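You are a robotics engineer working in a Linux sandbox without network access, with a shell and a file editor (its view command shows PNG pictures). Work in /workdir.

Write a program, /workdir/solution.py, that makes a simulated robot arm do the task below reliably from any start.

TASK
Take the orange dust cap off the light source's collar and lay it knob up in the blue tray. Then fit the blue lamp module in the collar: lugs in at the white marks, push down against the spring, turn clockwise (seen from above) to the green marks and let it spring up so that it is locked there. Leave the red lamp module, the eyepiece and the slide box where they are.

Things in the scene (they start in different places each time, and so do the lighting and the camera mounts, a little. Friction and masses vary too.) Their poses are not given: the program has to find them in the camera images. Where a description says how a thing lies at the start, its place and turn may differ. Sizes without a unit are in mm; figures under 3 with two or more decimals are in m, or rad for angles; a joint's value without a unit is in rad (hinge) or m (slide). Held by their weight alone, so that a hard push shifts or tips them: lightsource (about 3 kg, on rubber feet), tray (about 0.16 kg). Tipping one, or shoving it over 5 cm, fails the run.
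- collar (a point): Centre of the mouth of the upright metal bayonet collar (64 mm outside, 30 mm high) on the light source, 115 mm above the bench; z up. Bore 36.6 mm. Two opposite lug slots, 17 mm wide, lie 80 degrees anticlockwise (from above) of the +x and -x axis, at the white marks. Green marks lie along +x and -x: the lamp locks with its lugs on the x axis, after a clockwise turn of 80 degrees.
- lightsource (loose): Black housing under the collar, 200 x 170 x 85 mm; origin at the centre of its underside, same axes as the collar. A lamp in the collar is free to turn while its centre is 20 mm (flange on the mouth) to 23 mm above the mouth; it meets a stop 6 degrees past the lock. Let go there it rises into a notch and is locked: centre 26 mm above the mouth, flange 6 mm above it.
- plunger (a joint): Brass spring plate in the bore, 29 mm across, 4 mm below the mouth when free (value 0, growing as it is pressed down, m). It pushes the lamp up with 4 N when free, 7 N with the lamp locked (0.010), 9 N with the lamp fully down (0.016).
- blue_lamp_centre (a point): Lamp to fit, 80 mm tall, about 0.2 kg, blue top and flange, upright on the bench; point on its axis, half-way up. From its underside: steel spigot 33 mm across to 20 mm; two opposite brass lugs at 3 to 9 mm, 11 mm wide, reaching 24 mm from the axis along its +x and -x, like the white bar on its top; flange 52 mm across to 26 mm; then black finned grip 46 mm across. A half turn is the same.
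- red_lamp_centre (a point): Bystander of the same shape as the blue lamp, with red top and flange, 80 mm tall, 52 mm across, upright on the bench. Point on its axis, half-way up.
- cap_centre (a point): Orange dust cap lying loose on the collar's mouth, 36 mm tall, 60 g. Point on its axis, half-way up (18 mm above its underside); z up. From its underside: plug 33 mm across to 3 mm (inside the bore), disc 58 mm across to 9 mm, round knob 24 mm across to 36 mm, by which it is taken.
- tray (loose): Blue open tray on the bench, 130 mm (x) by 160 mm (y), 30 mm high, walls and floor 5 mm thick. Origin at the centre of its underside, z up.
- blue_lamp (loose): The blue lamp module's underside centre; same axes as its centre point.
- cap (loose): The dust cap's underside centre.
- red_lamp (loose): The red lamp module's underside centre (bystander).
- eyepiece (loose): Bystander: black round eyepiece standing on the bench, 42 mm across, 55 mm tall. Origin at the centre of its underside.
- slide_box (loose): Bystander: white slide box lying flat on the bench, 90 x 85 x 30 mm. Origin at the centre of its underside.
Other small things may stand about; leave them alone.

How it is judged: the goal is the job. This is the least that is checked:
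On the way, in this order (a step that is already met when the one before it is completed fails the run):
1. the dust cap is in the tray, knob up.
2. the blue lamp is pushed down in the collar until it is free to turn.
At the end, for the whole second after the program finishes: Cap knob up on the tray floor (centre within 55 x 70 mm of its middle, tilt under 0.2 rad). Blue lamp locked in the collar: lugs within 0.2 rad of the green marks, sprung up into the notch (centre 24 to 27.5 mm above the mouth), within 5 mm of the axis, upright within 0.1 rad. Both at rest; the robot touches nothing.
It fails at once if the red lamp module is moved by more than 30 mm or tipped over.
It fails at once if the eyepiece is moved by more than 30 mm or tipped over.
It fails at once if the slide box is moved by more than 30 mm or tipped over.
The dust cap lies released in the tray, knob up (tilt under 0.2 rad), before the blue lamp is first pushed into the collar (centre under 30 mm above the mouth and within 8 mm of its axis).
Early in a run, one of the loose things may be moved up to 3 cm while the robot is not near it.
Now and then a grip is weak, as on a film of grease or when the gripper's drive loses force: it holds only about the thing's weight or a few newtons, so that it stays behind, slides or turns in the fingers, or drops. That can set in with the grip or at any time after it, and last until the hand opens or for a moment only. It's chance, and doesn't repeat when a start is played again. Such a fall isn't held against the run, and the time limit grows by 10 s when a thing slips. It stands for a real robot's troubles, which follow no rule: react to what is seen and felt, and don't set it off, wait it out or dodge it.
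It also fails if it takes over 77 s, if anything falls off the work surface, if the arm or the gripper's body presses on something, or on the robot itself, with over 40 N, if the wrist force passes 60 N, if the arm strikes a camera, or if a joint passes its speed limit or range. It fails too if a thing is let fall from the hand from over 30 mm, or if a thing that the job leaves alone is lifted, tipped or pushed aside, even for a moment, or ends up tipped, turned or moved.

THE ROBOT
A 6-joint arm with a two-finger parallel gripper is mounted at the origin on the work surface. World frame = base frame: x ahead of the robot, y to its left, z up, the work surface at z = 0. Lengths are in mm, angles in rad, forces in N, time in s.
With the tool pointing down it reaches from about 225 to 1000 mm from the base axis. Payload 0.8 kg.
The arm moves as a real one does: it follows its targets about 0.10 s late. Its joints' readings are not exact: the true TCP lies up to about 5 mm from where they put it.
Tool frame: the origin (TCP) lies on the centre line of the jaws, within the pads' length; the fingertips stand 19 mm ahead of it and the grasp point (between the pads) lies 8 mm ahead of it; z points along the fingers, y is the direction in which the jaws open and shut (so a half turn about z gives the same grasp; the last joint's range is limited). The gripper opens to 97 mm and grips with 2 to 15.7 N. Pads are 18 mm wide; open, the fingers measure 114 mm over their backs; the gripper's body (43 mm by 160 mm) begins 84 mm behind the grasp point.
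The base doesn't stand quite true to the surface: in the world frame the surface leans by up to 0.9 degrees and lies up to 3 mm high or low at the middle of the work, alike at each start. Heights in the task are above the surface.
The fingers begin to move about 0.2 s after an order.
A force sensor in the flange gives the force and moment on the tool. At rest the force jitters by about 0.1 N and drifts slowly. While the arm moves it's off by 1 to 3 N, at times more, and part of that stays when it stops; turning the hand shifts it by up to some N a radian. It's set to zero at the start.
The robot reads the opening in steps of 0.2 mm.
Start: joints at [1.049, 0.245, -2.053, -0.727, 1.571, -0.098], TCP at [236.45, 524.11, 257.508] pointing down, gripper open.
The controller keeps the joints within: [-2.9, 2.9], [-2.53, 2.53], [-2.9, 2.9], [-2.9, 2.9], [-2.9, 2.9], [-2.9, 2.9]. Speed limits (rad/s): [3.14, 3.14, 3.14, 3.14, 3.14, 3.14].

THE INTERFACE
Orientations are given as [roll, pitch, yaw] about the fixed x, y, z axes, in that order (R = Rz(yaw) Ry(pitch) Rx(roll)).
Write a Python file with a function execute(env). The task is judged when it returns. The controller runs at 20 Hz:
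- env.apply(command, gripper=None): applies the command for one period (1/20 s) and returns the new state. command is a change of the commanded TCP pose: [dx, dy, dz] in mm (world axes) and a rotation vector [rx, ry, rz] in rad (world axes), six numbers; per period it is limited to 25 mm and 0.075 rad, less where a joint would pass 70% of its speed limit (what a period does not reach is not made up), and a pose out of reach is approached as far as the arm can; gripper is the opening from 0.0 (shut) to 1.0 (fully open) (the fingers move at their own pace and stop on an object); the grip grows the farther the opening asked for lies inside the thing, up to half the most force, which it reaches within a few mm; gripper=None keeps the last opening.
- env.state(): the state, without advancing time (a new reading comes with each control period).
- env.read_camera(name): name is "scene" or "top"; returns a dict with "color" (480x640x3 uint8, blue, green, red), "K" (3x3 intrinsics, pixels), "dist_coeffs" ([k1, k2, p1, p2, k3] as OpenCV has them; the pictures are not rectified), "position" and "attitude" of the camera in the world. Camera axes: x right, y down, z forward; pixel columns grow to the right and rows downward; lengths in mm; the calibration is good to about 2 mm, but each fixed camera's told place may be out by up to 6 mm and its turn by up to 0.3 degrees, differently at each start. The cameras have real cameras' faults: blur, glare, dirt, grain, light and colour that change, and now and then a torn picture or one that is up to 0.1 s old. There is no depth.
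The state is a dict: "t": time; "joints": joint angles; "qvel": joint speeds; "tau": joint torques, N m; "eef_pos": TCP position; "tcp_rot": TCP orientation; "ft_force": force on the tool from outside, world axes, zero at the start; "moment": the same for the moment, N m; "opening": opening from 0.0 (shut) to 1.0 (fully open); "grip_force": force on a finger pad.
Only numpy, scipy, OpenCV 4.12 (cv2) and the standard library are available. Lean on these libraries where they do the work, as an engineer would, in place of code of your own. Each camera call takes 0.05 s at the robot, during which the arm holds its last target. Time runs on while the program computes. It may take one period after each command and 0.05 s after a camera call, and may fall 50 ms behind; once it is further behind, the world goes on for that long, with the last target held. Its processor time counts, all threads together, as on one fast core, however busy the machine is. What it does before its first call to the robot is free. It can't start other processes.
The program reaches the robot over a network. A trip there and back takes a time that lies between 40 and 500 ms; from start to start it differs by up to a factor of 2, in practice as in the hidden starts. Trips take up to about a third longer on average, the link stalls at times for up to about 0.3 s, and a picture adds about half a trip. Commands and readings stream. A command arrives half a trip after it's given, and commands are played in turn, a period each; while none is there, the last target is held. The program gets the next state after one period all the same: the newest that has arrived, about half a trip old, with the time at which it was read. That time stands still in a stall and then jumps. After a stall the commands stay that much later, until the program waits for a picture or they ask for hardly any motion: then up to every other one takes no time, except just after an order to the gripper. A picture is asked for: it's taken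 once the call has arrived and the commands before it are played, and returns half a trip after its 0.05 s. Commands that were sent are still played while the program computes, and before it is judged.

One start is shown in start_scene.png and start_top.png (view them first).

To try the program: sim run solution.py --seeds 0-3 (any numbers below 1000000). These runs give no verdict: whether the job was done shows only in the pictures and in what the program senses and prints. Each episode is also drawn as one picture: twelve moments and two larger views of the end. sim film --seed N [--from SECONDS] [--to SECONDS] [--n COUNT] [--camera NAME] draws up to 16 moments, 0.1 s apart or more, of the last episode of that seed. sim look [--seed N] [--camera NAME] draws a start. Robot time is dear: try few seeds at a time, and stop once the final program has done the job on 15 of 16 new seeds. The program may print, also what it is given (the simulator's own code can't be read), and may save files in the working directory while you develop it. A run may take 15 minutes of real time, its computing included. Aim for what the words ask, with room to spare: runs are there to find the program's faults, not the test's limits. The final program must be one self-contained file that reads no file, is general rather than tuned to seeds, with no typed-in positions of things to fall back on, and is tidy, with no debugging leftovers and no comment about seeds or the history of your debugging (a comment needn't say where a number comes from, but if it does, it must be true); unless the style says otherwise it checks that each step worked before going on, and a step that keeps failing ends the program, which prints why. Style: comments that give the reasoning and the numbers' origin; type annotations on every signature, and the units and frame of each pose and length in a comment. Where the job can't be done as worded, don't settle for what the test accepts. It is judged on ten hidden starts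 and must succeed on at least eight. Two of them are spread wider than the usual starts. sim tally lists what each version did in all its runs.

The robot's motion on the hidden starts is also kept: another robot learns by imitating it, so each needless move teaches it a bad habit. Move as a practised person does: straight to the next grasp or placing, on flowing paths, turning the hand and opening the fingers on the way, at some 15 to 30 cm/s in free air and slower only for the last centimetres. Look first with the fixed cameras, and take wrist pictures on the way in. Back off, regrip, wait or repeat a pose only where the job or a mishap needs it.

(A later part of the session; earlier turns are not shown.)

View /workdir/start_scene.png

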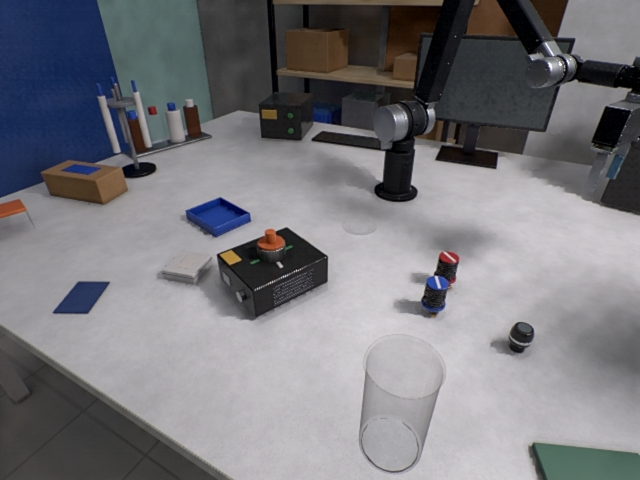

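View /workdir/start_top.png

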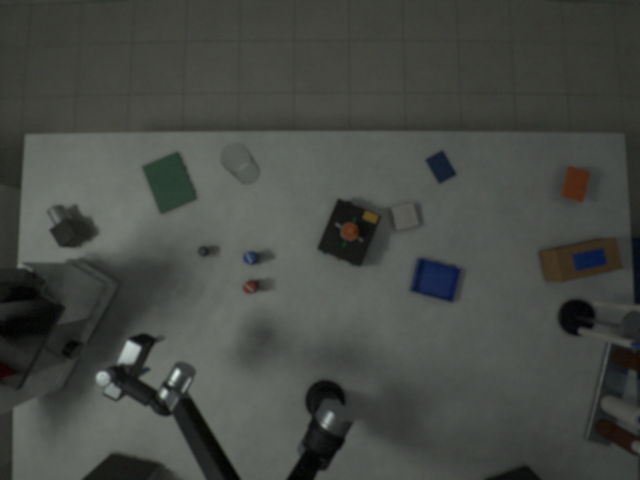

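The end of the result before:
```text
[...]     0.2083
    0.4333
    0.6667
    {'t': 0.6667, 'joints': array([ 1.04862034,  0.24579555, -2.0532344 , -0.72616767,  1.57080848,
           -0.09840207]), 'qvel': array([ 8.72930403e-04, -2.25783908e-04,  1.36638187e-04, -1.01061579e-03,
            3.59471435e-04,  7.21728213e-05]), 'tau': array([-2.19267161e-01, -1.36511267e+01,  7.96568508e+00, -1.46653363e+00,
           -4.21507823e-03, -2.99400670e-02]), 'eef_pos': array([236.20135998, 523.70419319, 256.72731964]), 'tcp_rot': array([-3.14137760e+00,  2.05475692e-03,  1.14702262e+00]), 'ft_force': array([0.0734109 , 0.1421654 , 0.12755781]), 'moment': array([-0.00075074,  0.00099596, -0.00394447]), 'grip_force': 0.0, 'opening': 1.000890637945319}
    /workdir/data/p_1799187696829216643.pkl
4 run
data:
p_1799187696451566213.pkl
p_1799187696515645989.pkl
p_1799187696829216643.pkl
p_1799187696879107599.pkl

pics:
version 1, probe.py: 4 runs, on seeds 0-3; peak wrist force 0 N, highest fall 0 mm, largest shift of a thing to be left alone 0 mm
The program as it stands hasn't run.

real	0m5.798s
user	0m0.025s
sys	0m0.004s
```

```bash
cd /workdir; mv data/p_1799187696879107599.pkl data/s0.pkl; mv data/p_1799187696451566213.pkl data/s1.pkl; mv data/p_1799187696515645989.pkl data/s2.pkl; mv data/p_1799187696829216643.pkl data/s3.pkl
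cat > v.py <<'E'
import pickle,cv2,numpy as np
rows=[]
for s in range(4):
    d=pickle.load(open(f'data/s{s}.pkl','rb'))
    rows.append(np.hstack([d['im'][0][1]['color'],d['im'][1][1]['color']]))
cv2.imwrite('a.png',np.vstack(rows))
E
python3 v.py; sim look --seed 5; sim look --seed 5 --camera top;  sim look --seed 5 --camera foo; ls pics; sim tally
```

View /workdir/a.png

```text
picture: /workdir/pics/look_1.png
picture: /workdir/pics/look_2.png
look_1.png
look_2.png
version 1, probe.py: 4 runs, on seeds 0-3; peak wrist force 0 N, highest fall 0 mm, largest shift of a thing to be left alone 0 mm
The program as it stands hasn't run.
refused: cameras: scene, top
```

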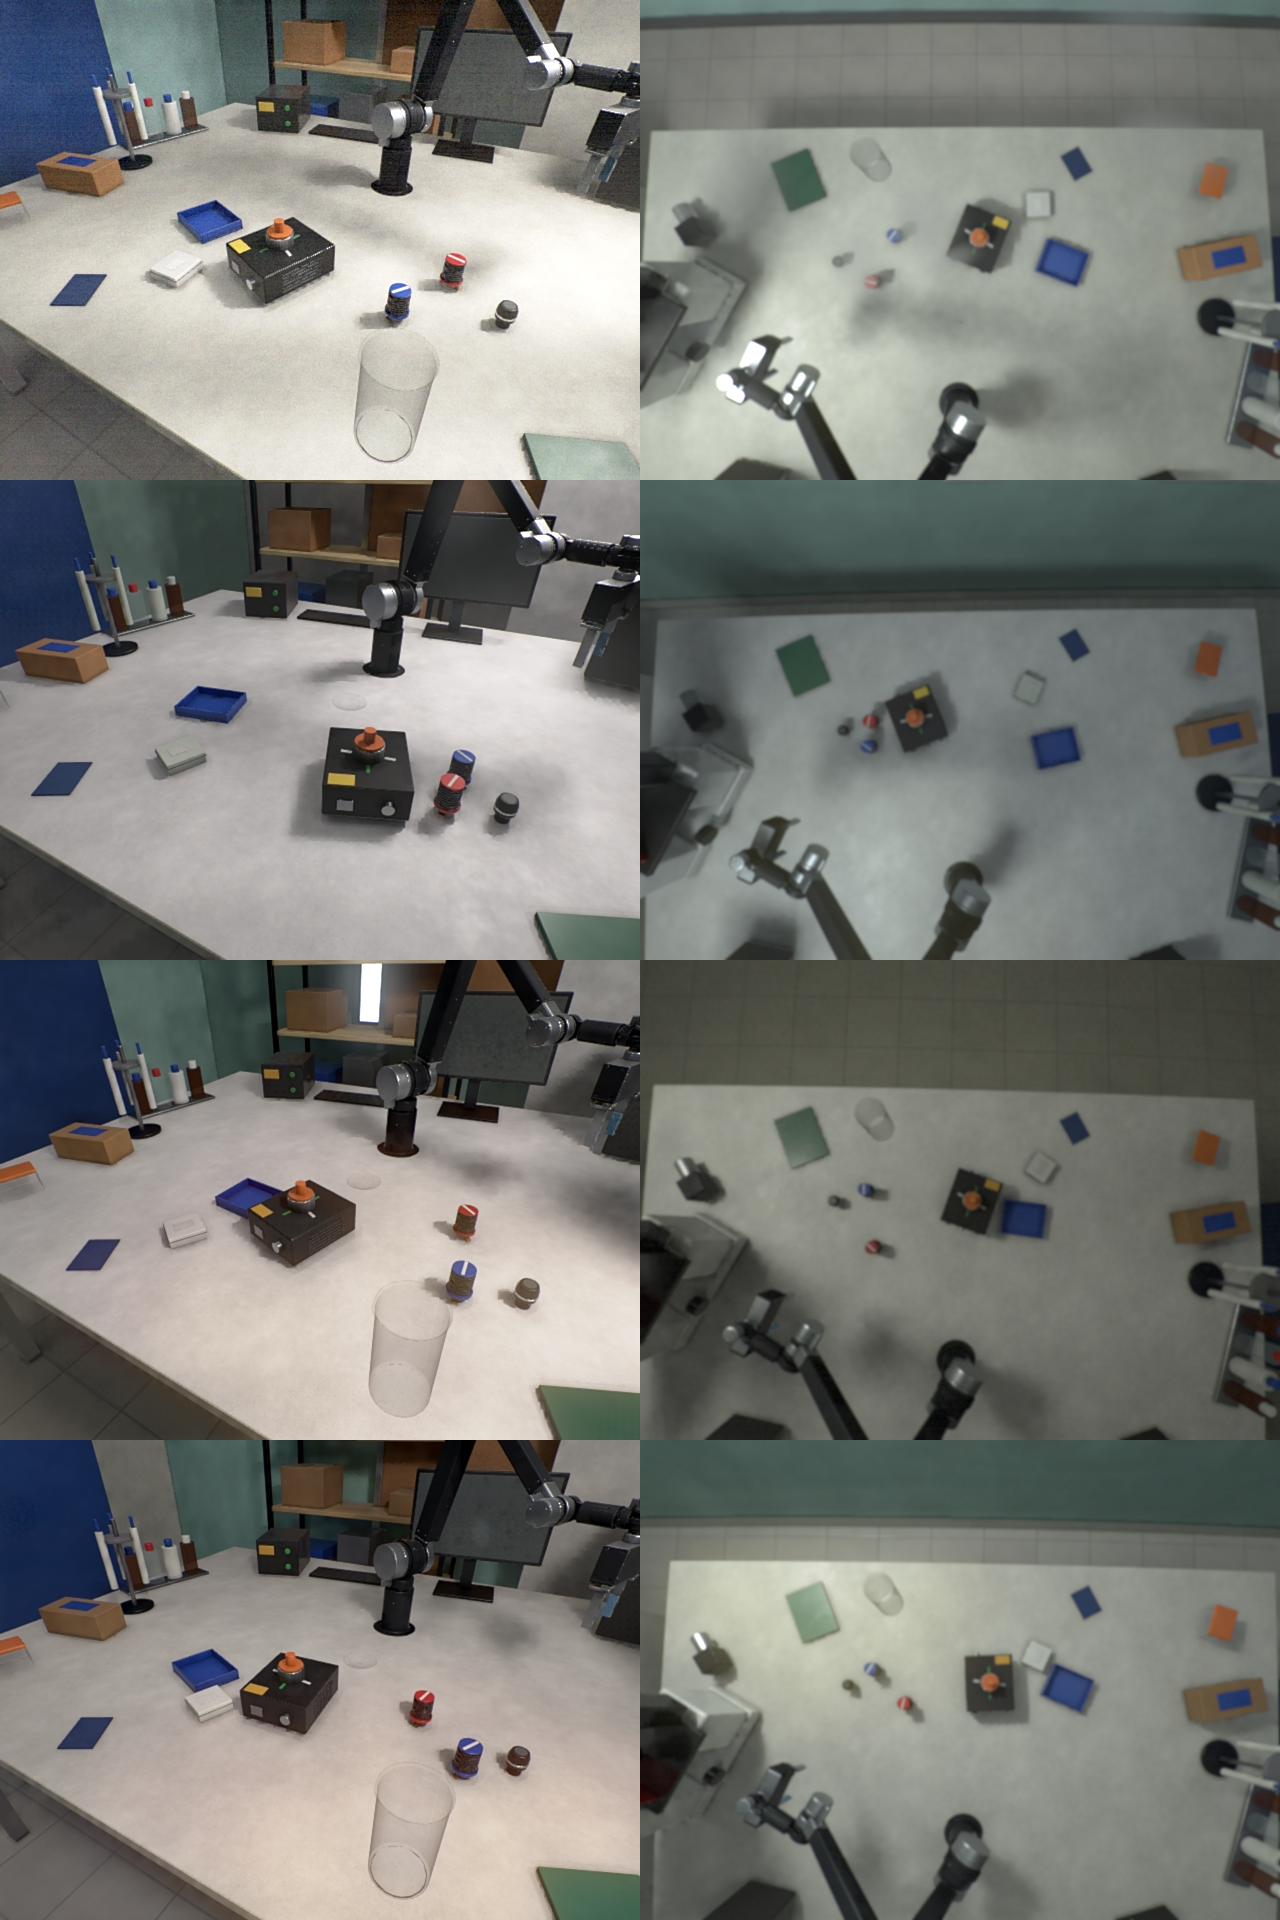

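```bash
cd /workdir; cat > v.py <<'E'
import pickle,cv2,numpy as np
def z(im,x,y,r,s): return cv2.resize(im[y-r:y+r,x-r:x+r],None,fx=s,fy=s,interpolation=cv2.INTER_CUBIC)
P={0:[(280,255),(400,300),(340,237),(254,235)],1:[(368,285),(455,300),(277,237),(230,255)],2:[(300,255),(460,320),(333,240),(227,230)],3:[(290,245),(467,318),(350,245),(232,228)]}
rows=[]
for s in range(4):
    d=pickle.load(open(f'data/s{s}.pkl','rb'))
    a,b=d['im'][0][1]['color'],d['im'][1][1]['color']
    p=P[s]
    rows.append(np.hstack([z(a,*p[0],60,4),z(a,*p[1],40,6),z(b,*p[2],40,6),z(b,*p[3],30,8)]))
cv2.imwrite('a.png',np.vstack(rows))
E
python3 v.py
```

View /workdir/a.png

View /workdir/pics/look_1.png

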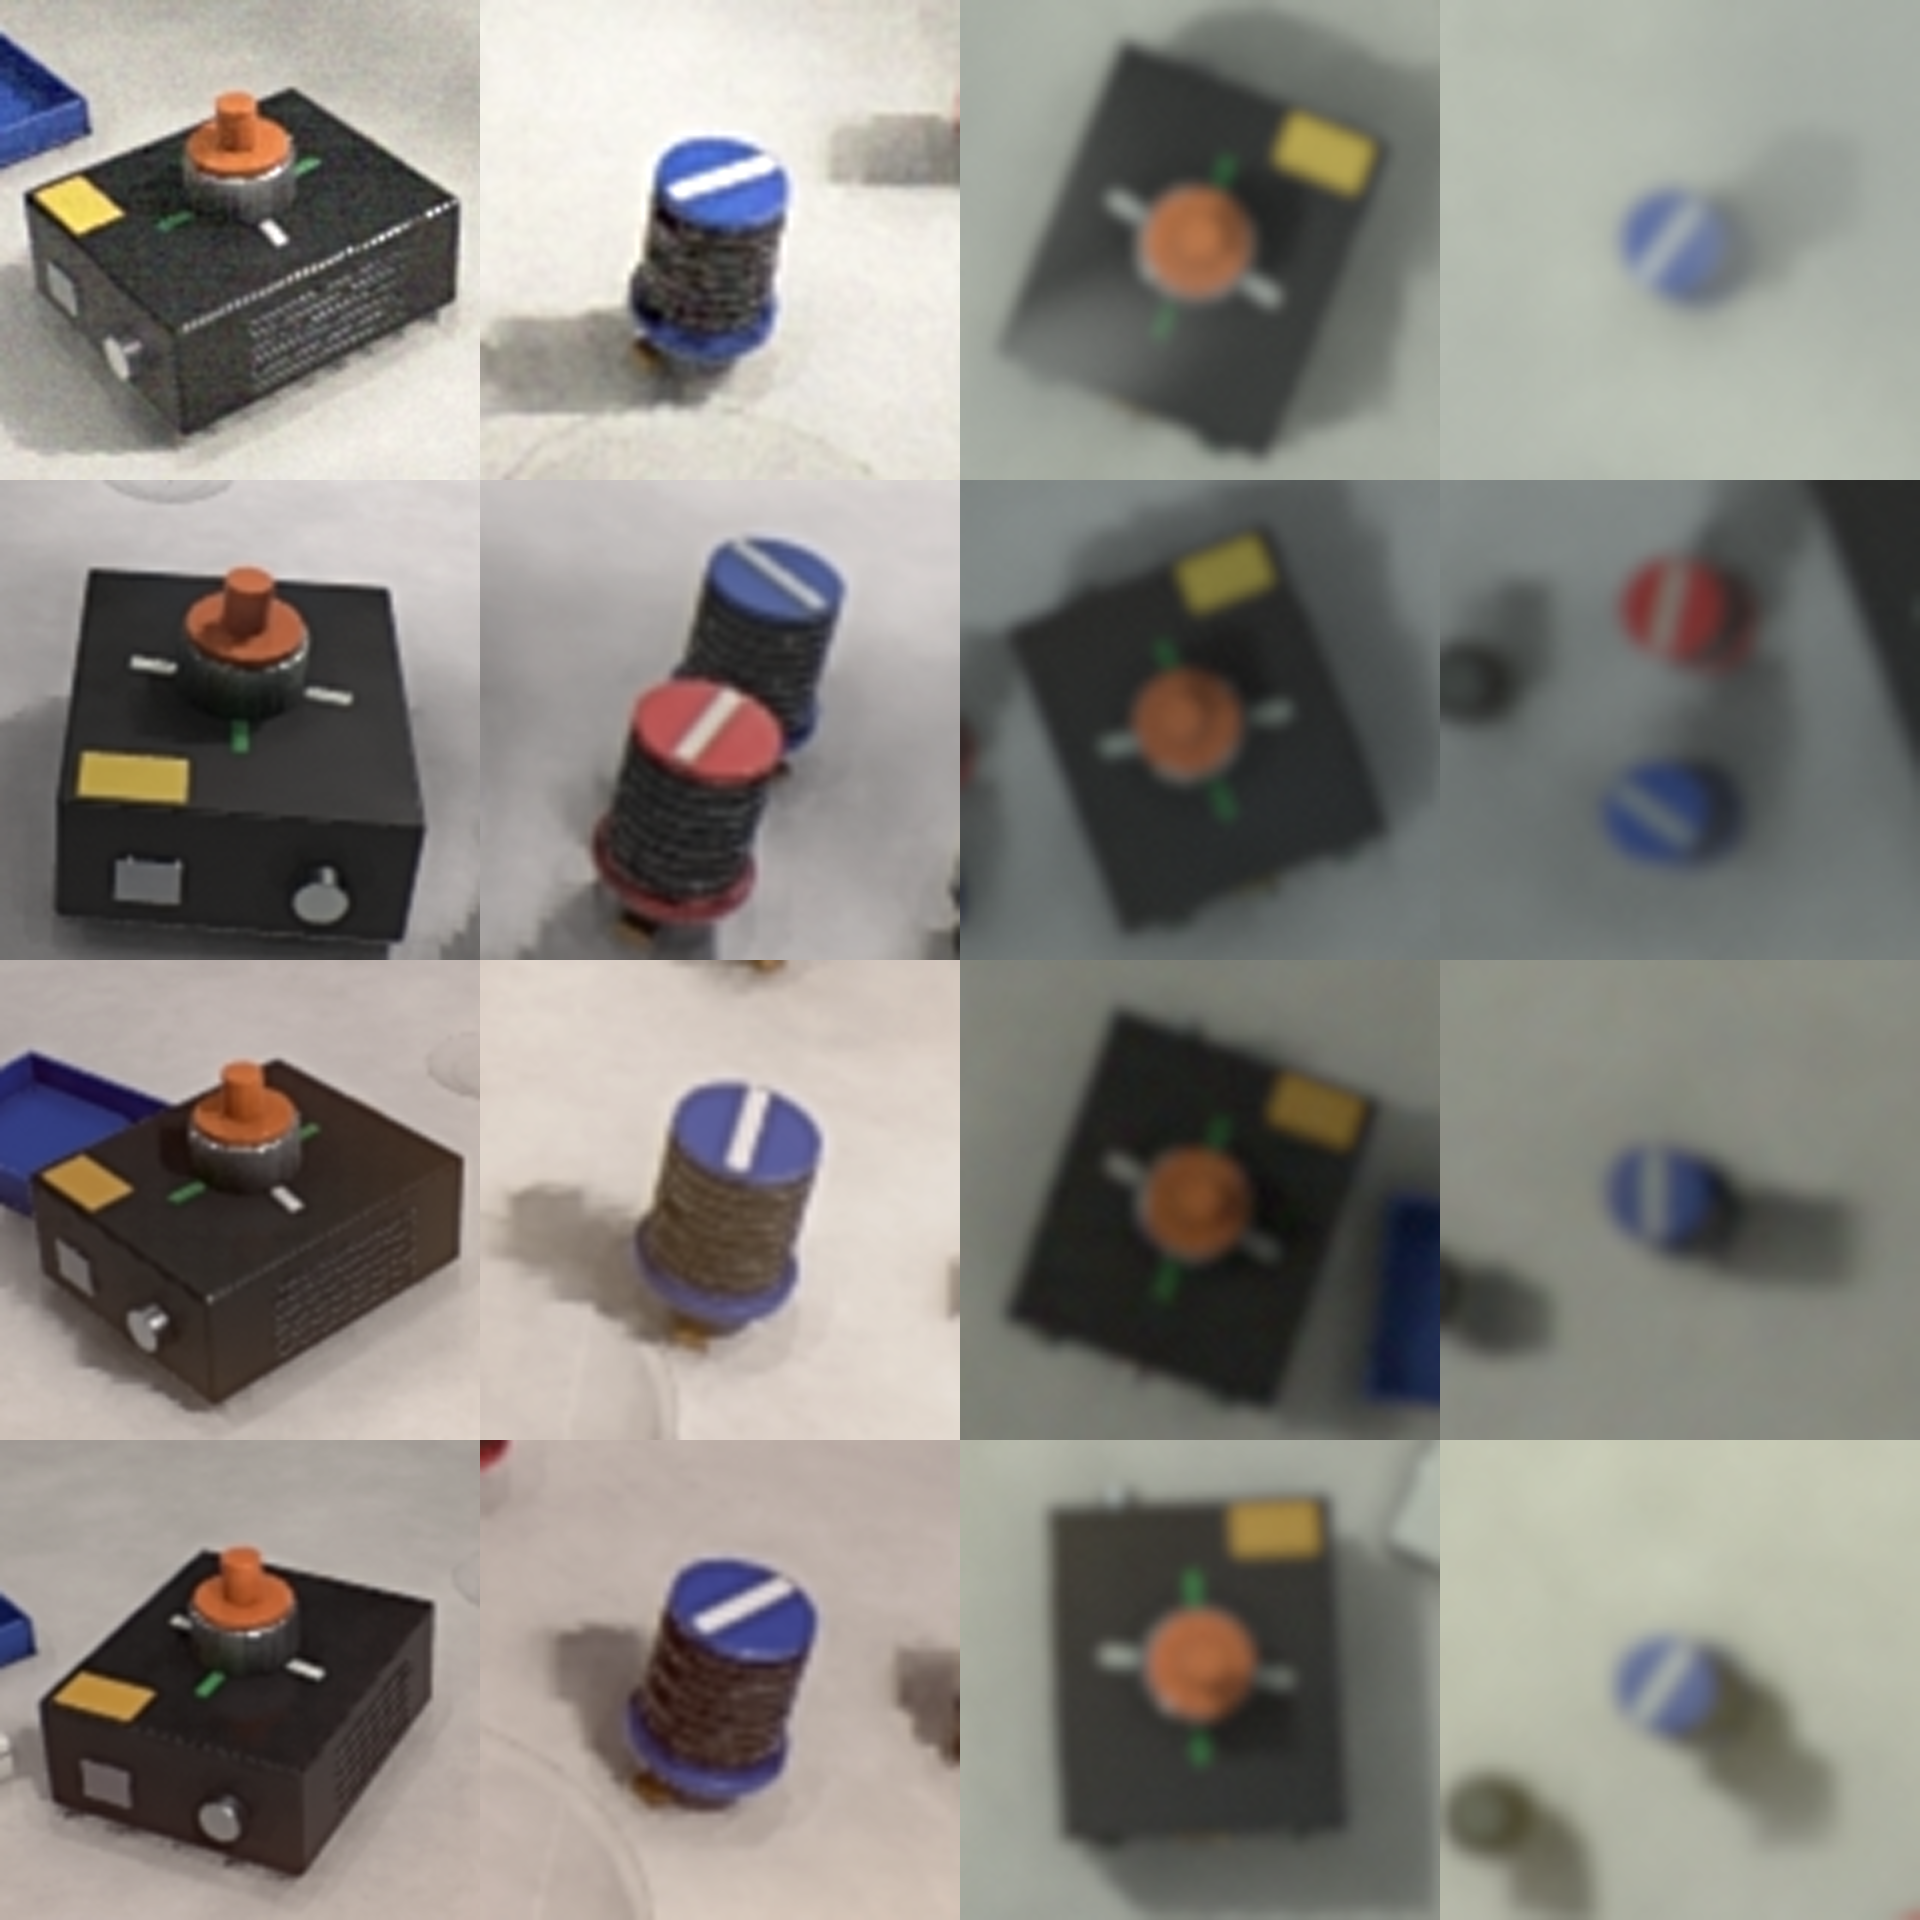

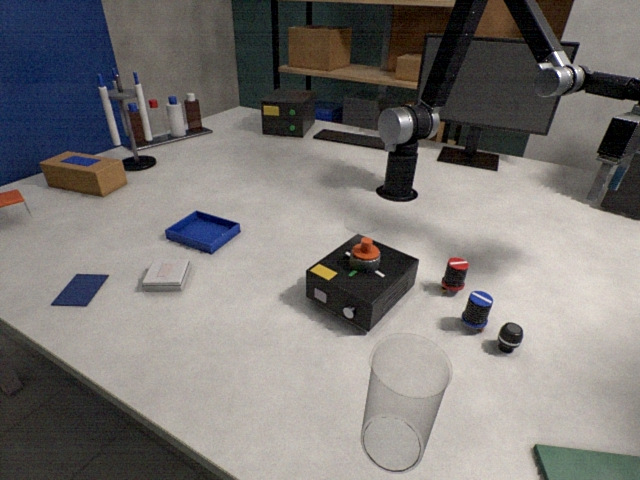

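```bash
cd /workdir; cat > vis.py <<'E'
from __future__ import annotations
import cv2, numpy as np
from scipy.spatial.transform import Rotation
cv2.setNumThreads(1)
MOUTH=115.
CAP=((29.,3.,9.,1.),(12.,9.,36.,1.))
LAMP=((26.,20.,26.,1.),(23.,26.,77.,0.),(23.,77.,80.,1.))
def orange(im): return np.clip(im[...,2]-0.5*(im[...,1]+im[...,0])-2*np.clip(im[...,1]-0.5*(im[...,2]+im[...,0]),0,None),0,None)
def blue(im): return np.clip(im[...,0]-0.5*(im[...,1]+im[...,2]),0,None)
class View:
    def __init__(s,c):
        s.im=c['color'].astype(np.float32); s.K=np.array(c['K'],float); s.dist=np.array(c['dist_coeffs'],float)
        s.pos=np.array(c['position'],float); s.R=Rotation.from_euler('xyz',c['attitude']).as_matrix()
        b=s.plan(np.array([500.,0,0]),350,10.).reshape(-1,3)
        s.im/=np.median(b,0)
    def project(s,P):
        return cv2.projectPoints((np.reshape(P,(-1,3))-s.pos)@s.R,np.zeros(3),np.zeros(3),s.K,s.dist)[0][:,0]
    def at(s,px,z):
        d=s.R@np.append(cv2.undistortPoints(np.array(px,float).reshape(1,1,2),s.K,s.dist).ravel(),1)
        return s.pos+d*(z-s.pos[2])/d[2]
    def plan(s,c,half,res):
        n=int(round(2*half/res))+1
        H=s.R.T@np.column_stack([[res,0,0],[0,res,0],c-[half,half,0]-s.pos])
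        m=cv2.initUndistortRectifyMap(s.K,s.dist,np.linalg.inv(H),np.eye(3),(n,n),cv2.CV_32FC1)
        return cv2.remap(s.im,*m,cv2.INTER_LINEAR,borderMode=cv2.BORDER_REPLICATE)
    def match(s,shape,colour,base,reach,blur,dbg=None):
        Z=4
        a=np.linspace(0,2*np.pi,36,endpoint=False); ring=np.column_stack([np.cos(a),np.sin(a),0*a])
        hulls=[s.project(np.vstack([base+ring*r+[0,0,z] for z in (z0,z1)])) for r,z0,z1,_ in shape]
        al=np.vstack(hulls); lo=np.floor(al.min(0)).astype(int)-4; size=np.ceil(al.max(0)).astype(int)+5-lo
        T=np.zeros(size[::-1]*Z,np.float32)
        for h,p in zip(hulls,shape):
            cv2.fillConvexPoly(T,cv2.convexHull(np.round(((h-lo+.5)*Z-.5)*16).astype(np.int32)),p[3],shift=4)
        T=cv2.GaussianBlur(T,(0,0),blur*Z)
        m=int(reach*s.K[0,0]/np.linalg.norm(base-s.pos))+2
        W=colour(cv2.warpAffine(s.im,np.float32([[1,0,m-lo[0]],[0,1,m-lo[1]]]),tuple(size+2*m),flags=cv2.INTER_NEAREST))
        W=cv2.resize(W,None,fx=Z,fy=Z,interpolation=cv2.INTER_CUBIC)
        S=cv2.matchTemplate(W,T,cv2.TM_CCOEFF)
        _,_,_,(u,v)=cv2.minMaxLoc(S[1:-1,1:-1]); u+=1; v+=1
        sub=[0.5*(a-c)/min(a-2*b+c,-1e-9) for a,b,c in (S[v,u-1:u+2],S[v-1:v+2,u])]
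        P=W[v:v+T.shape[0],u:u+T.shape[1]]
        if dbg is not None: dbg.append(cv2.resize(np.hstack([P/P.max(),T,.5+P/np.percentile(P,95)-T]),(600,240)))
        return s.at(s.project(base)[0]+(np.array([u,v])+sub)/Z-m,base[2]), np.corrcoef(P.ravel(),T.ravel())[0,1]
def blobs(v,colour,z,thr):
    c=np.array([500.,0,z]);half=600;res=4.
    I=colour(v.plan(c,half,res))
    out=[]
    for k in cv2.findContours((I>thr).astype(np.uint8),cv2.RETR_EXTERNAL,cv2.CHAIN_APPROX_SIMPLE)[0]:
        (x,y),(w,h),a=cv2.minAreaRect(k)
        if max(w,h)>4: out.append((c+[x*res-half,y*res-half,0],min(w,h)*res,max(w,h)*res))
    return out
E
cat > t1.py <<'E'
from vis import *
import pickle,time
np.set_printoptions(precision=2,suppress=True)
rows=[];dbg=[]
for sd in range(4):
    d=pickle.load(open(f'data/s{sd}.pkl','rb'))
    V=[View(c) for n,c in d['im']]
    print(sd); 
    O=blobs(V[1],orange,121,.2);B=blobs(V[1],blue,80,.12)
    print(O);print(B)
    cap=[b[0] for b in O if 50<b[1]<75 and b[0][1]<200][0]-[0,0,9]
    lamp=[b[0] for b in B if b[2]<75][0]-[0,0,80]
    row=[]
    for i,v in enumerate(V):
        t=time.time()
        c=v.match(CAP,orange,cap,25,[.8,1.2][i%2],dbg if i<2 else None);l=v.match(LAMP,blue,lamp,25,[.8,1.2][i%2],dbg if i<2 else None)
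        print(i%2,c,l,time.time()-t)
        if i<2: row+=[v.plan(c[0]-[0,0,27],120,.5),v.plan(l[0]+[0,0,80],30,.125)]
    rows.append(np.hstack(row))
cv2.imwrite('a.png',np.clip(np.vstack(rows)*200,0,255))
cv2.imwrite('b.png',np.clip(np.vstack([np.hstack(dbg[i:i+2]) for i in range(0,16,2)])*255,0,255))
E
python3 t1.py
```

View /workdir/a.png

View /workdir/b.png

```text
0
[(array([436.54, 294.69, 121.  ]), 10.982502937316895, 29.025188446044922), (array([460., 288., 121.]), 10.119288444519043, 25.298219680786133), (array([596., -72., 121.]), 56.0, 56.0)]
[(array([ 54.69, 579.72,  80.  ]), 15.231548309326172, 34.13967514038086), (array([130.16, 535.12,  80.  ]), 7.200000286102295, 20.0), (array([609., 227.,  80.]), 42.42640686035156, 45.25482940673828), (array([-11.65, -12.59,  80.  ]), 4.850712299346924, 16.492422103881836), (array([ 510.11, -361.71,   80.  ]), 130.68775939941406, 161.13327026367188), (array([ 858.14, -420.54,   80.  ]), 67.45763397216797, 95.3617935180664)]
0 (array([579.15, -79.61, 112.  ]), np.float64(0.9734913124713706)) (array([ 71.8 , 571.87,   0.  ]), np.float64(0.11152958915906803)) 0.01118779182434082
1 (array([596.68, -71.76, 112.  ]), np.float64(0.9929242693322843)) (array([ 49.5 , 588.96,   0.  ]), np.float64(0.5399332546548776)) 0.004642486572265625
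0 (array([578.9 , -79.55, 112.  ]), np.float64(0.9693068980805937)) (array([197.32, 579.26,   0.  ]), np.float64(0.08059469483106982)) 0.004862070083618164
1 (array([596.7 , -71.77, 112.  ]), np.float64(0.9929678896437633)) (array([ 49.64, 589.28,   0.  ]), np.float64(0.5402171552824869)) 0.003738880157470703
0 (array([579.23, -79.61, 112.  ]), np.float64(0.9760085228447954)) (array([1558.53,  559.08,    0.  ]), np.float64(0.08628332325615146)) 0.004834413528442383
1 (array([596.7 , -71.77, 112.  ]), np.float64(0.9929991259922486)) (array([ 49.63, 589.23,   0.  ]), np.float64(0.5385118031473812)) 0.003627777099609375
1
[(array([587.6, 319.2, 121. ]), 42.93250274658203, 44.72135925292969), (array([595., 163., 121.]), 56.56854248046875, 59.39696502685547)]
[(array([498., 340.,  80.]), 44.0, 48.0), (array([ 479.92, -328.3 ,   80.  ]), 128.79055786132812, 159.80087280273438), (array([ 849.4 , -410.11,   80.  ]), 68.76703643798828, 96.74006652832031)]
0 (array([603.24, 154.05, 112.  ]), np.float64(0.9456957185059188)) (array([505.67, 330.94,   0.  ]), np.float64(0.8170964590491202)) 0.006766796112060547
1 (array([595.36, 163.32, 112.  ]), np.float64(0.9903683465361792)) (array([498.55, 340.36,   0.  ]), np.float64(0.9172666245645236)) 0.004637241363525391
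0 (array([603.3 , 154.07, 112.  ]), np.float64(0.9459380997778496)) (array([505.63, 330.95,   0.  ]), np.float64(0.8155158170320521)) 0.006033182144165039
1 (array([595.4 , 163.33, 112.  ]), np.float64(0.9900501349094393)) (array([498.6 , 340.38,   0.  ]), np.float64(0.9175870650606103)) 0.003543853759765625
0 (array([603.26, 154.07, 112.  ]), np.float64(0.9461188515592978)) (array([505.65, 330.95,   0.  ]), np.float64(0.8160418996770263)) 0.0054476261138916016
1 (array([595.37, 163.32, 112.  ]), np.float64(0.9902084498797215)) (array([498.57, 340.31,   0.  ]), np.float64(0.9165102313409299)) 0.003473520278930664
2
[(array([413., 303., 121.]), 14.142134666442871, 33.941123962402344), (array([432., 286., 121.]), 19.79899024963379, 36.769554138183594), (array([590., -46., 121.]), 52.0, 60.0)]
[(array([624., 336.,  80.]), 40.0, 48.0), (array([ 528.72, -232.96,   80.  ]), 127.27922821044922, 157.82623291015625), (array([ 862.8, -420.4,   80. ]), 69.9555892944336, 95.75480651855469)]
0 (array([584.82, -40.2 , 112.  ]), np.float64(0.9674442208366246)) (array([617.92, 339.92,   0.  ]), np.float64(0.8779845462307428)) 0.007173776626586914
1 (array([589.22, -46.08, 112.  ]), np.float64(0.9866220998624473)) (array([625.78, 337.03,   0.  ]), np.float64(0.8983863971660253)) 0.00470423698425293
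0 (array([584.86, -40.18, 112.  ]), np.float64(0.9673265993678428)) (array([617.92, 339.92,   0.  ]), np.float64(0.8788620117896653)) 0.00609588623046875
1 (array([589.13, -46.07, 112.  ]), np.float64(0.9892636387879122)) (array([626.01, 336.98,   0.  ]), np.float64(0.9083004557143635)) 0.003682851791381836
0 (array([584.86, -40.18, 112.  ]), np.float64(0.967604389424778)) (array([617.95, 339.91,   0.  ]), np.float64(0.8782318756770076)) 0.0057010650634765625
1 (array([589.28, -46.  , 112.  ]), np.float64(0.9877560898994421)) (array([625.81, 336.94,   0.  ]), np.float64(0.9077592799771681)) 0.003564596176147461
3
[(array([484., 210., 121.]), 40.0, 44.0), (array([562., -84., 121.]), 56.0, 60.0), (array([ 642., -124.,  121.]), 20.0, 40.0)]
[(array([610.62, 354.92,  80.  ]), 16.641006469726562, 34.39141082763672), (array([597.6, 333.2,  80. ]), 17.88854217529297, 37.565940856933594), (array([ 551.01, -362.41,   80.  ]), 126.88408660888672, 161.71832275390625), (array([ 858.43, -425.98,   80.  ]), 69.5440673828125, 97.90560913085938)]
0 (array([562.2 , -79.65, 112.  ]), np.float64(0.9860115952704636)) (array([601.69, 347.45,   0.  ]), np.float64(0.8962565661342076)) 0.00692296028137207
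1 (array([562.88, -83.85, 112.  ]), np.float64(0.9902381556287186)) (array([603.05, 343.05,   0.  ]), np.float64(0.8736551021035921)) 0.004543304443359375
0 (array([562.25, -79.64, 112.  ]), np.float64(0.9859011205961175)) (array([601.68, 347.46,   0.  ]), np.float64(0.8982488352031173)) 0.005976438522338867
1 (array([562.88, -83.86, 112.  ]), np.float64(0.990280426129368)) (array([603.14, 343.01,   0.  ]), np.float64(0.8778109889202287)) 0.003510713577270508
0 (array([562.26, -79.63, 112.  ]), np.float64(0.9859171894434866)) (array([601.68, 347.47,   0.  ]), np.float64(0.8998812479533843)) 0.00581049919128418
1 (array([562.98, -83.85, 112.  ]), np.float64(0.9902695862835319)) (array([603.16, 343.03,   0.  ]), np.float64(0.8770545488138434)) 0.003692626953125
[ WARN:0@0.688] global loadsave.cpp:1063 imwrite_ Unsupported depth image for selected encoder is fallbacked to CV_8U.
```

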